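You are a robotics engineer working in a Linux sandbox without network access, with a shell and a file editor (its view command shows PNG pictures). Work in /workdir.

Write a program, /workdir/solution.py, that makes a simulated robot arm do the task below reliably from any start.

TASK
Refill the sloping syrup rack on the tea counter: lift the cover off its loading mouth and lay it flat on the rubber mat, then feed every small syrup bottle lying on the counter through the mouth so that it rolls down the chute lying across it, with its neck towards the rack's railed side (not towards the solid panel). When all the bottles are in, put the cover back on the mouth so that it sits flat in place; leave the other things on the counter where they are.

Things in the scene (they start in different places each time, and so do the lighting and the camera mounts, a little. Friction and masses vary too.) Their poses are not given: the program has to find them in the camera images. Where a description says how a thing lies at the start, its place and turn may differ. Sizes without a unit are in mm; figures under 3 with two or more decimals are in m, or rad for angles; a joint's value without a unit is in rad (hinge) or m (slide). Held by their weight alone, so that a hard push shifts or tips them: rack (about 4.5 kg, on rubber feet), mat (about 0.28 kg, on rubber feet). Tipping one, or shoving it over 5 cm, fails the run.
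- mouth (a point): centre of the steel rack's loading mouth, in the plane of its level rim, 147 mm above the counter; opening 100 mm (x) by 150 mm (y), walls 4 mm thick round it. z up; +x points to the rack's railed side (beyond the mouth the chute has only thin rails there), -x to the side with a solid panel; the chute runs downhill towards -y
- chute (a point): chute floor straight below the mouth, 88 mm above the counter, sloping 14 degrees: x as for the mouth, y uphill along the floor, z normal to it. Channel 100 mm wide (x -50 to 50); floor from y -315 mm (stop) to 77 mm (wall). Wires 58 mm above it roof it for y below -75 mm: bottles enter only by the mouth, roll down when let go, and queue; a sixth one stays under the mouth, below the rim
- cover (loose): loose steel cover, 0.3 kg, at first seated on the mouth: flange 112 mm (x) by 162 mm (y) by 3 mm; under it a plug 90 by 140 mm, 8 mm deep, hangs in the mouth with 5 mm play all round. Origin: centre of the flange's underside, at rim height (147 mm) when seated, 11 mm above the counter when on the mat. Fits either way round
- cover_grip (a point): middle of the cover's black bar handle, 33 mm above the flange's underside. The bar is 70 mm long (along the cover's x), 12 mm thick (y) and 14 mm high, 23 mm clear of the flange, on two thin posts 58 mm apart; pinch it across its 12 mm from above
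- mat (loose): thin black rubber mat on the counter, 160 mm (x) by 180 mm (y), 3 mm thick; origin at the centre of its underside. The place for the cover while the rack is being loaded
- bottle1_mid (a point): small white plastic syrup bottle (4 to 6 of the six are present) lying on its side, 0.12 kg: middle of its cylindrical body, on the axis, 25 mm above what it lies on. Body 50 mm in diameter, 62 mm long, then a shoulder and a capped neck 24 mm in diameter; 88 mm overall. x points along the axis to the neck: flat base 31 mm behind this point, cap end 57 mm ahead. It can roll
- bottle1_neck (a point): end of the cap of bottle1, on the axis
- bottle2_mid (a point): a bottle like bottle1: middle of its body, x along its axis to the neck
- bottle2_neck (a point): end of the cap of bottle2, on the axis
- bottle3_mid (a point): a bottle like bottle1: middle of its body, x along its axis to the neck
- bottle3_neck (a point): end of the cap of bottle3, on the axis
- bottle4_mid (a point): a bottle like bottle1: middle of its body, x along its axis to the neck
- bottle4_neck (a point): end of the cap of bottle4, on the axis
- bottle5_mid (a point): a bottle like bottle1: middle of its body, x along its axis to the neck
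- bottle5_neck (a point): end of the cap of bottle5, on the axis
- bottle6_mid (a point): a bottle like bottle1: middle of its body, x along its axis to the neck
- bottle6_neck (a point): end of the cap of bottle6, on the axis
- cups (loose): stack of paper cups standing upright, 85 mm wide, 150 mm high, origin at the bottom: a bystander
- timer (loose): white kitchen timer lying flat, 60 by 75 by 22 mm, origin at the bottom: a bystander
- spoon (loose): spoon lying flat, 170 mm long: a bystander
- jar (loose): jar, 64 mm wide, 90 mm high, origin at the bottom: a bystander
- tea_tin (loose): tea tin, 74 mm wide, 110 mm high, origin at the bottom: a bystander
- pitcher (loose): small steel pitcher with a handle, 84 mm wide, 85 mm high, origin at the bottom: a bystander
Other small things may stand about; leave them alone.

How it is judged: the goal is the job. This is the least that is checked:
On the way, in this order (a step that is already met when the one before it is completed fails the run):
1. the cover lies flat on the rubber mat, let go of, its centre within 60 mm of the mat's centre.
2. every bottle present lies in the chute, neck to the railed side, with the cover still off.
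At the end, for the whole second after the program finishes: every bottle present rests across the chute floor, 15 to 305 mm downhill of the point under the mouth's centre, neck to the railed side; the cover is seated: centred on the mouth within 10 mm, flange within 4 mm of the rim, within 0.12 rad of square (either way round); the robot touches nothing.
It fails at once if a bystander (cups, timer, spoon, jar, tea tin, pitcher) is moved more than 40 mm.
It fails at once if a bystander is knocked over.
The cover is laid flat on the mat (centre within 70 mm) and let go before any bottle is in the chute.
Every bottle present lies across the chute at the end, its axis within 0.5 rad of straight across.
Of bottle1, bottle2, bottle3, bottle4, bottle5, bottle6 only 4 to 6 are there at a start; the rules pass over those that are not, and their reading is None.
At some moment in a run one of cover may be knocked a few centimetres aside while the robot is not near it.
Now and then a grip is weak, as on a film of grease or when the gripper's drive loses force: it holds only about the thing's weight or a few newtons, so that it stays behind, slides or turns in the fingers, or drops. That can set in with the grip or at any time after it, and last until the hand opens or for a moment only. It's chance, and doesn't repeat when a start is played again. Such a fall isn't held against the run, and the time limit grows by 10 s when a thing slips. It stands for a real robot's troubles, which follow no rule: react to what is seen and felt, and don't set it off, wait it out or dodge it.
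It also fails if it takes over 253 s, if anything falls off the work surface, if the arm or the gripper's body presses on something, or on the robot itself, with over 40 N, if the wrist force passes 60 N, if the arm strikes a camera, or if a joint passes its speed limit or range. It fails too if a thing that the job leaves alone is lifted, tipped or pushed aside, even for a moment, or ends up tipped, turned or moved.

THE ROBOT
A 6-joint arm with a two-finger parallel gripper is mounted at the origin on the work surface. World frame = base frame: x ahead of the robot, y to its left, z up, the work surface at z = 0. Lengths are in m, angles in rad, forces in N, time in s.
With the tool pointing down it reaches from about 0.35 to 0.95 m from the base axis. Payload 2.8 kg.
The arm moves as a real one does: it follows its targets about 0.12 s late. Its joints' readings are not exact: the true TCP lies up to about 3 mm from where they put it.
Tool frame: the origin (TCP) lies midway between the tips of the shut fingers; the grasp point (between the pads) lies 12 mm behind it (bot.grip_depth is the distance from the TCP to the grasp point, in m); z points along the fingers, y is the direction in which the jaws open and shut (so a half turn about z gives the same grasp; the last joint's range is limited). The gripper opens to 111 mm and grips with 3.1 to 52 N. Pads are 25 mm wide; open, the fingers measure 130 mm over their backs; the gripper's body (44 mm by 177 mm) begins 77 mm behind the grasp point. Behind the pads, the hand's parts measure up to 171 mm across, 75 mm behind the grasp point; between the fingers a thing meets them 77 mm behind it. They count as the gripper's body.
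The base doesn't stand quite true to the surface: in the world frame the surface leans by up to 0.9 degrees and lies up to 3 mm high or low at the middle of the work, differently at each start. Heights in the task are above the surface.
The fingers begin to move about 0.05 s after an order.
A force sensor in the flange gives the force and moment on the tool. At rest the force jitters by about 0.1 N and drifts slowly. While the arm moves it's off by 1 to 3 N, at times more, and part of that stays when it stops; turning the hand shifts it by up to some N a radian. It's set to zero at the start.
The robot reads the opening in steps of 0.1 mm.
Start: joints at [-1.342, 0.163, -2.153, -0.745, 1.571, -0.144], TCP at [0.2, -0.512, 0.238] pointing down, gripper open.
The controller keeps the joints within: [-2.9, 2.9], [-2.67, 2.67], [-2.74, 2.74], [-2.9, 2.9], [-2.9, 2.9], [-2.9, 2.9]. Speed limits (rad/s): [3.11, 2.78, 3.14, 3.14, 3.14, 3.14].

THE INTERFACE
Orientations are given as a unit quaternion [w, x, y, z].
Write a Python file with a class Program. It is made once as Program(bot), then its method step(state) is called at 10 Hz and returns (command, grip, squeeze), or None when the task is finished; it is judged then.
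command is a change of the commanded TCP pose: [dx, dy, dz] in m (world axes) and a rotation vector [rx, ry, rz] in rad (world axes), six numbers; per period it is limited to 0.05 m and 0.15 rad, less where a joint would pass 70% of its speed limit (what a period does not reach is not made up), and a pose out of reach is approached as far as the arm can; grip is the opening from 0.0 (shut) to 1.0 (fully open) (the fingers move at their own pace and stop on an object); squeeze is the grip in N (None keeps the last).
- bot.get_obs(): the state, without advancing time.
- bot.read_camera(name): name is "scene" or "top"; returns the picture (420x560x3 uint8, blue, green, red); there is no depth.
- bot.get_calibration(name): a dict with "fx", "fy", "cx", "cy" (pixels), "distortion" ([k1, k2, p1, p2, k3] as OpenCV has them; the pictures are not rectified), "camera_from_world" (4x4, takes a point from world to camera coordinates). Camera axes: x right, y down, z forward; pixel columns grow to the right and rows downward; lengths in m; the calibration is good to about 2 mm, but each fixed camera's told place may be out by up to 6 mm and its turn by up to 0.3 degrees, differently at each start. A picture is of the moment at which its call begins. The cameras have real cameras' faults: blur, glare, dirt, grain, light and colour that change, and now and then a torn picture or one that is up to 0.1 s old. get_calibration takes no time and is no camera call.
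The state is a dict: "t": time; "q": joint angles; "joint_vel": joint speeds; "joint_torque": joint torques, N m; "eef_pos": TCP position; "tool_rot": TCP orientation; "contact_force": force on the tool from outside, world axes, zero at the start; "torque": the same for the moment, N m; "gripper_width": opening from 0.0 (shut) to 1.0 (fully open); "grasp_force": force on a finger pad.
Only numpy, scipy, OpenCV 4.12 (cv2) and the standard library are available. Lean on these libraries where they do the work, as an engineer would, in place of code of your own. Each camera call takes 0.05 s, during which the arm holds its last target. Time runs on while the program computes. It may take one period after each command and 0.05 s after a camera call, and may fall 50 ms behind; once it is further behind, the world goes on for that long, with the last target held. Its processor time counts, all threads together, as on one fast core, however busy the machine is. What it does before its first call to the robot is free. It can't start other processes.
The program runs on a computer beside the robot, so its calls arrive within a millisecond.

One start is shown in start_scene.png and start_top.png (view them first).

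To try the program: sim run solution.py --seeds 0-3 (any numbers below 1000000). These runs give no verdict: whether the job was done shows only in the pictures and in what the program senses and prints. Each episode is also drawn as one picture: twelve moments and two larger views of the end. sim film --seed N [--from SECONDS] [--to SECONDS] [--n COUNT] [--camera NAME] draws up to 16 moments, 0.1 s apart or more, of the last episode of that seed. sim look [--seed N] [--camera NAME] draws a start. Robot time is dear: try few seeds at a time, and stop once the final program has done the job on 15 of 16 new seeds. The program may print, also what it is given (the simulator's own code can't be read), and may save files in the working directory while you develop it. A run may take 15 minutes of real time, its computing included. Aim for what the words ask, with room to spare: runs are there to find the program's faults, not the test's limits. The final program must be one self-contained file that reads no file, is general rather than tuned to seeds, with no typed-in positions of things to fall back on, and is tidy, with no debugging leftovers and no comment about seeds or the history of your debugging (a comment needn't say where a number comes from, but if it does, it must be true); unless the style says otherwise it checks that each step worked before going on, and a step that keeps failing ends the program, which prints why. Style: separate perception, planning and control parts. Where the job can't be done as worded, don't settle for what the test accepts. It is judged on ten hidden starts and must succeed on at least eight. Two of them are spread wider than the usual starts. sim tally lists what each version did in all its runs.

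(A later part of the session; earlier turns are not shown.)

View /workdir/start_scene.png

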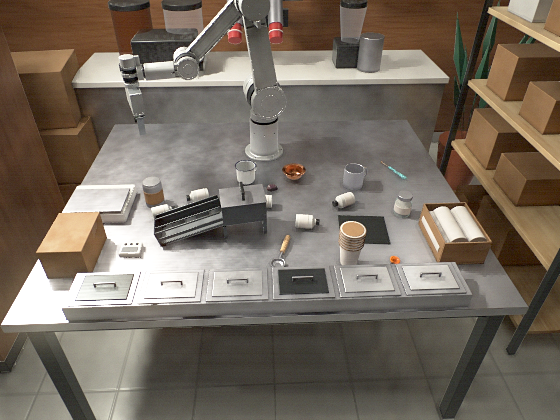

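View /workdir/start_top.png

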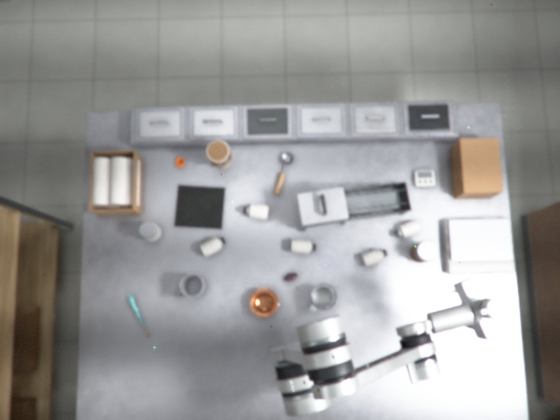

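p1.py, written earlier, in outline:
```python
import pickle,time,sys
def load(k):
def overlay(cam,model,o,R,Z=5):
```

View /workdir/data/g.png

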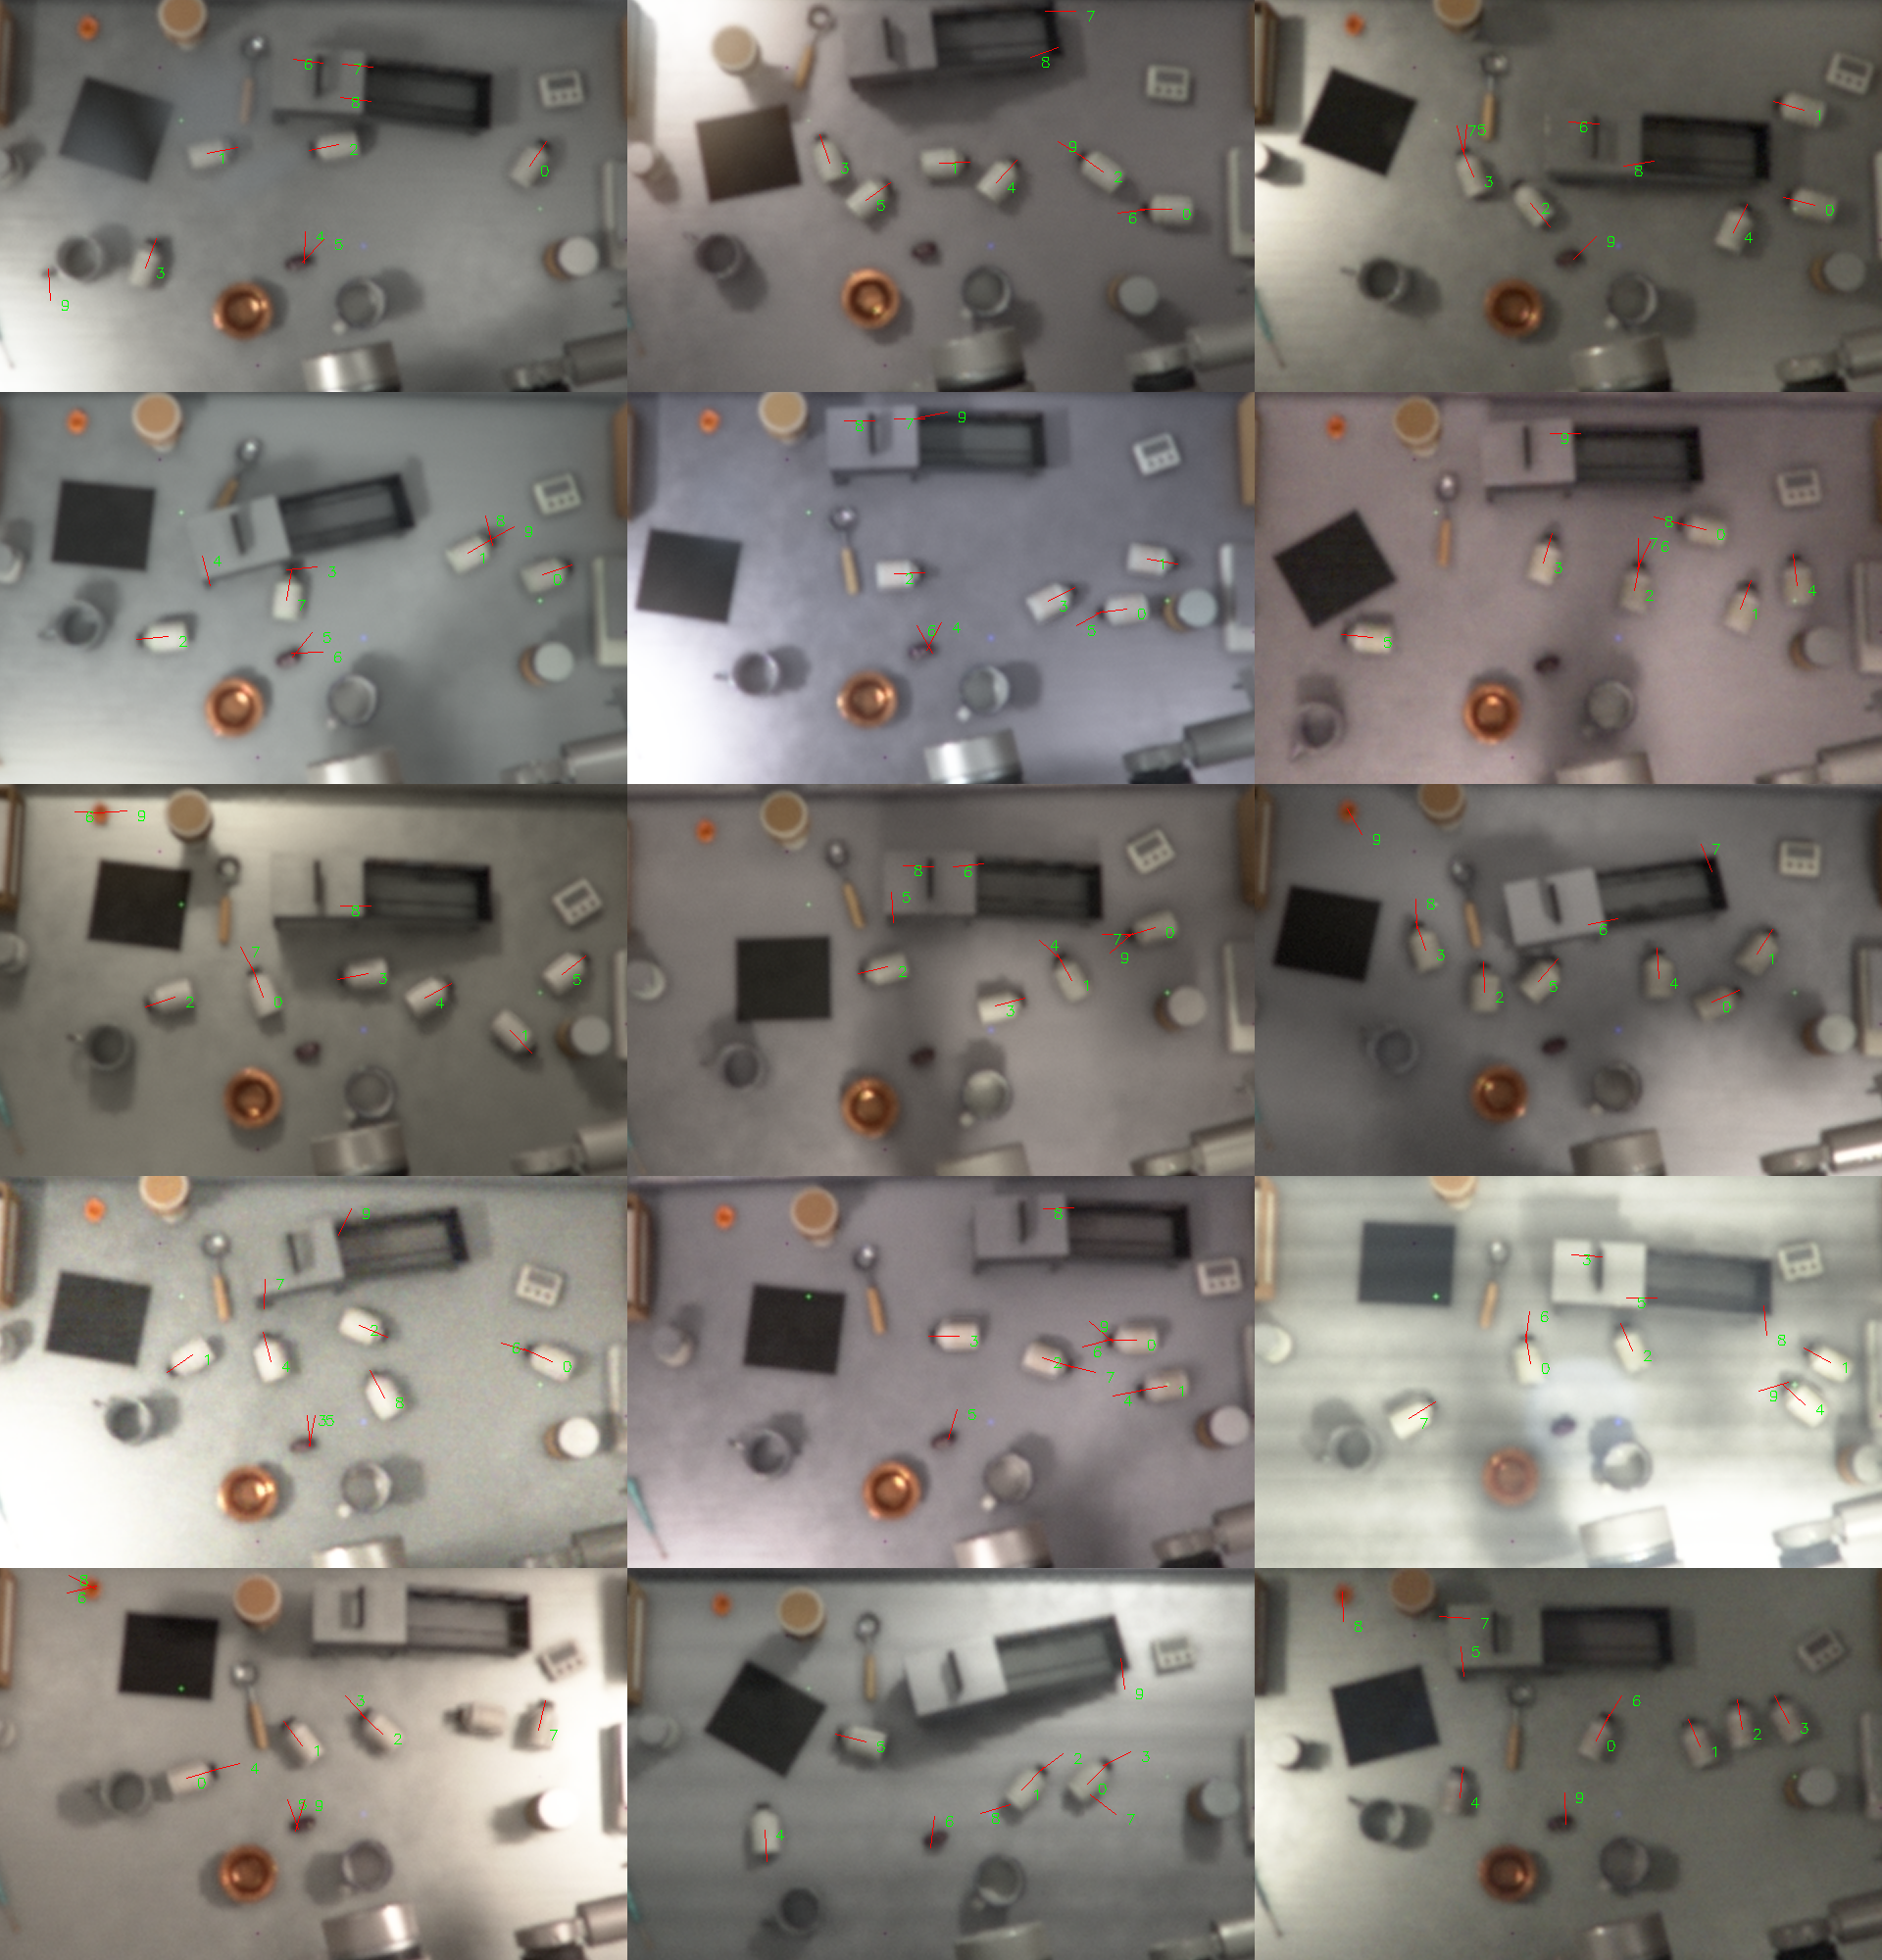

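```bash
cd /workdir; cat > p4.py <<'E'
from p1 import *
from multiprocessing import Pool
R=pickle.load(open('data/racks.pkl','rb'))
C=[load(k) for k in range(16)]
def good(k):
    top,sc=C[k]; p,q=R[k]; out=[]
    hid=cv2.dilate(sc.silhouette(RACK,np.r_[q[:2],0],turn(q[2]),(0,0,560,420)).astype('uint8'),np.ones((5,5)))>0
    for b,v in search(top,BOTTLE,.025,np.arange(-np.pi,np.pi,np.pi/12),(.25,-.55,.85,.55),10,coarse=.012):
        b1,s1=fit_planar(top,BOTTLE,b,.025); b2,s2=fit_planar(sc,BOTTLE,b1+np.r_[(q-p)[:2],0]-[.004,0,0],.025,hid)
        if s1>.78 and s2>.7 and Match(sc,BOTTLE,np.r_[b2[:2],.025],turn(b2[2]),hid).visible>.95: out.append([k,b1,b2])
    return out
def mk(P):
    g=type('o',(),P); m=Model(); r=.025
    m.lathe("cap", [(g.c0,0),(g.c0, g.cr), (g.tip, g.cr), (g.tip, 0)], -0.8)
    m.lathe("body", [(BOTTLE_BASE, 0), (BOTTLE_BASE, r), (g.s0, r), (g.s1,g.r1),(g.c0, g.nr)], lambda normal: 0.7 * normal[2] - 0.3, shaded=True)
    # near part painted last
    return m.finish()
def mk(P):
    g=type('o',(),P); m=Model(); r=.025
    m.lathe("body", [(BOTTLE_BASE, 0), (BOTTLE_BASE, r), (g.s0, r), (g.s1,g.r1),(g.c0, g.nr)], lambda normal: 0.7 * normal[2] - 0.3, shaded=True)
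    m.lathe("cap", [(g.c0, g.cr), (g.tip, g.cr), (g.tip, 0)], -0.8)
    return m.finish()
def refit(a):
    P,(k,b1,b2)=a;m=mk(P); C[k][0].blur=P['bt']*1000;C[k][1].blur=P['bs']*1000
    return [k]+[fit_planar(c,m,b,.025)[0] for c,b in zip(C[k],(b1,b2))]
def ev(a):
    P,B=a;m=mk(P);o=[]
    for k,*bs in B:
        C[k][0].blur=P['bt']*1000;C[k][1].blur=P['bs']*1000
        for c,b in zip(C[k],bs):
            M=Match(c,BOTTLE,np.r_[b[:2],.025],turn(b[2]));M.model=m;o.append(M.score(np.r_[b[:2],.025],turn(b[2])))
    return np.reshape(o,(-1,2)).mean(0)
P=dict(c0=.041,cr=.012,tip=.057,s0=.031,s1=.036,r1=.019,nr=.012,bt=.0012,bs=.0005)
with Pool(4) as pool:
    B=sum(pool.map(good,range(16)),[]);print(len(B))
    for it in range(3):
        B=pool.map(refit,[(P,b) for b in B]); print(ev((P,B)))
        for n in P:
            ds=np.array([-3,-1.5,-.7,0,.7,1.5,3,5])*1e-3*(.1 if n[0]=='b' else 1)
            if n=='bs': ds=ds[ds>-P[n]+1e-4]
            s=pool.map(ev,[({**P,n:P[n]+x},B) for x in ds]); P[n]+=ds[np.argmax(np.sum(s,1))]
        print({k:round(float(v)*1000,2) for k,v in P.items()},flush=True)
    for k in range(16):
        b=[x for x in B if x[0]==k]
        if b: print(k,[ev(({**P,'bt':bt*1e-3},b))[0].round(2) for bt in(.8,1.1,1.4,1.7,2)])
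pickle.dump(B,open('data/B.pkl','wb'))
ims=[]
for k,b1,b2 in B[::2][:20]:
    for c,b in zip(C[k],(b1,b2)):
        u=c.project(np.r_[b[:2],.025]).astype(int); ims.append(cv2.resize(c.colour[u[1]-20:u[1]+20,u[0]-20:u[0]+20].astype('uint8'),None,fx=5,fy=5,interpolation=cv2.INTER_CUBIC))
cv2.imwrite('data/g.png',tile(ims,8))
E
time OMP_NUM_THREADS=1 python3 p4.py
```

View /workdir/data/g.png

```text
26
[0.8552 0.8191]
{'c0': 42.5, 'cr': 12.0, 'tip': 55.5, 's0': 29.5, 's1': 34.5, 'r1': 17.5, 'nr': 10.5, 'bt': 1.27, 'bs': 0.43}
[0.8726 0.8483]
{'c0': 43.2, 'cr': 12.0, 'tip': 54.8, 's0': 29.5, 's1': 34.5, 'r1': 16.8, 'nr': 9.8, 'bt': 1.34, 'bs': 0.43}
[0.8745 0.852 ]
{'c0': 43.2, 'cr': 12.0, 'tip': 54.8, 's0': 29.5, 's1': 34.5, 'r1': 16.8, 'nr': 9.8, 'bt': 1.34, 'bs': 0.43}
0 [np.float64(0.85), np.float64(0.87), np.float64(0.87), np.float64(0.86), np.float64(0.84)]
1 [np.float64(0.89), np.float64(0.91), np.float64(0.91), np.float64(0.9), np.float64(0.88)]
2 [np.float64(0.85), np.float64(0.87), np.float64(0.88), np.float64(0.86), np.float64(0.83)]
3 [np.float64(0.89), np.float64(0.89), np.float64(0.89), np.float64(0.87), np.float64(0.84)]
4 [np.float64(0.91), np.float64(0.92), np.float64(0.91), np.float64(0.89), np.float64(0.85)]
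5 [np.float64(0.83), np.float64(0.86), np.float64(0.87), np.float64(0.86), np.float64(0.84)]
6 [np.float64(0.82), np.float64(0.85), np.float64(0.86), np.float64(0.86), np.float64(0.84)]
7 [np.float64(0.87), np.float64(0.89), np.float64(0.91), np.float64(0.9), np.float64(0.89)]
9 [np.float64(0.86), np.float64(0.88), np.float64(0.87), np.float64(0.85), np.float64(0.82)]
11 [np.float64(0.81), np.float64(0.83), np.float64(0.84), np.float64(0.82), np.float64(0.79)]
12 [np.float64(0.75), np.float64(0.78), np.float64(0.8), np.float64(0.81), np.float64(0.8)]
13 [np.float64(0.82), np.float64(0.83), np.float64(0.83), np.float64(0.81), np.float64(0.78)]
14 [np.float64(0.84), np.float64(0.86), np.float64(0.87), np.float64(0.86), np.float64(0.84)]
15 [np.float64(0.82), np.float64(0.84), np.float64(0.85), np.float64(0.84), np.float64(0.82)]

real	0m8.211s
user	0m23.246s
sys	0m0.350s
```

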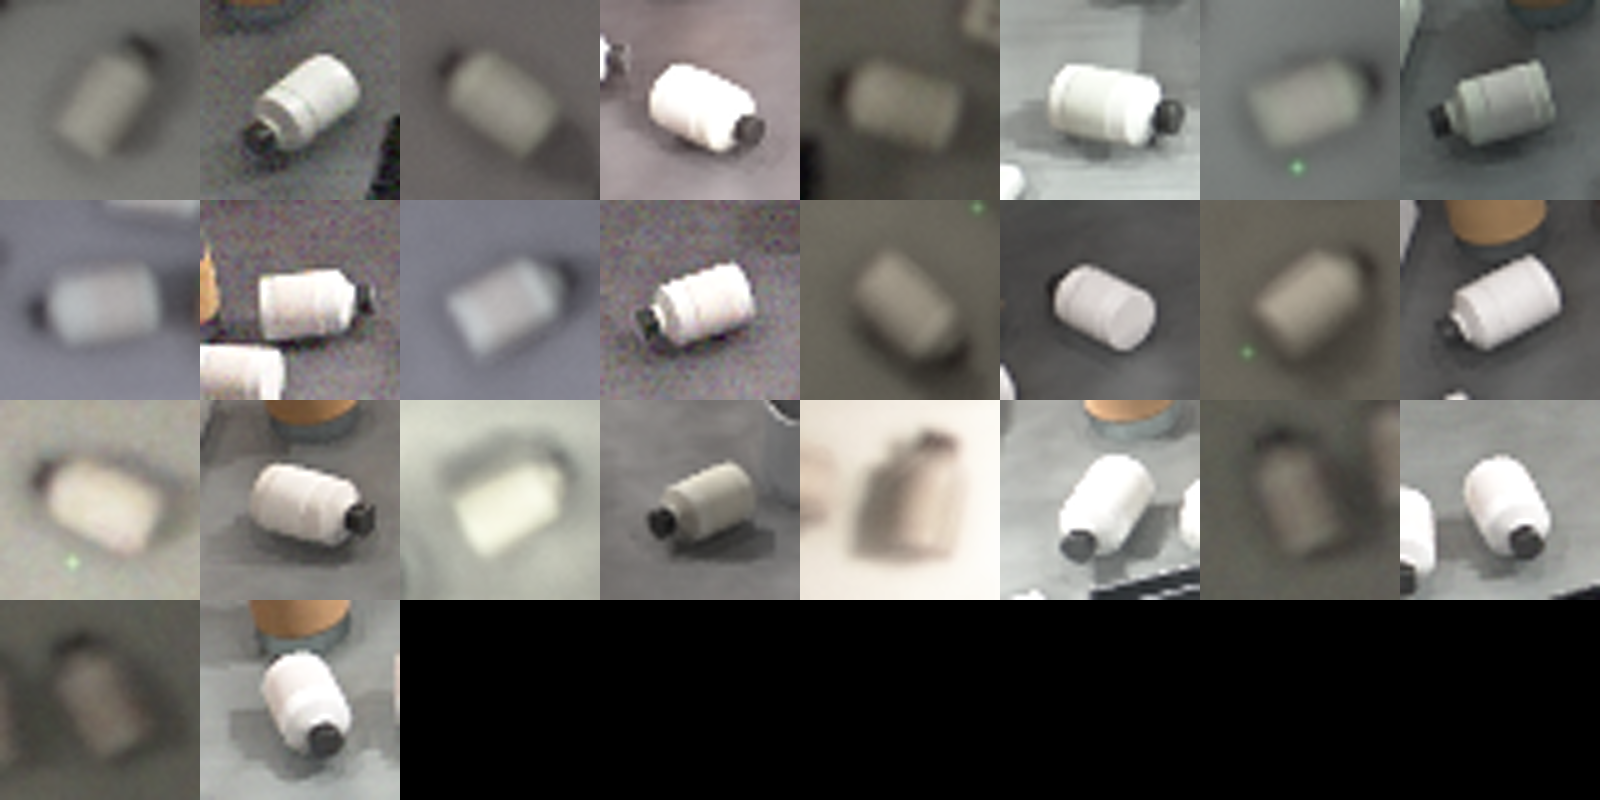

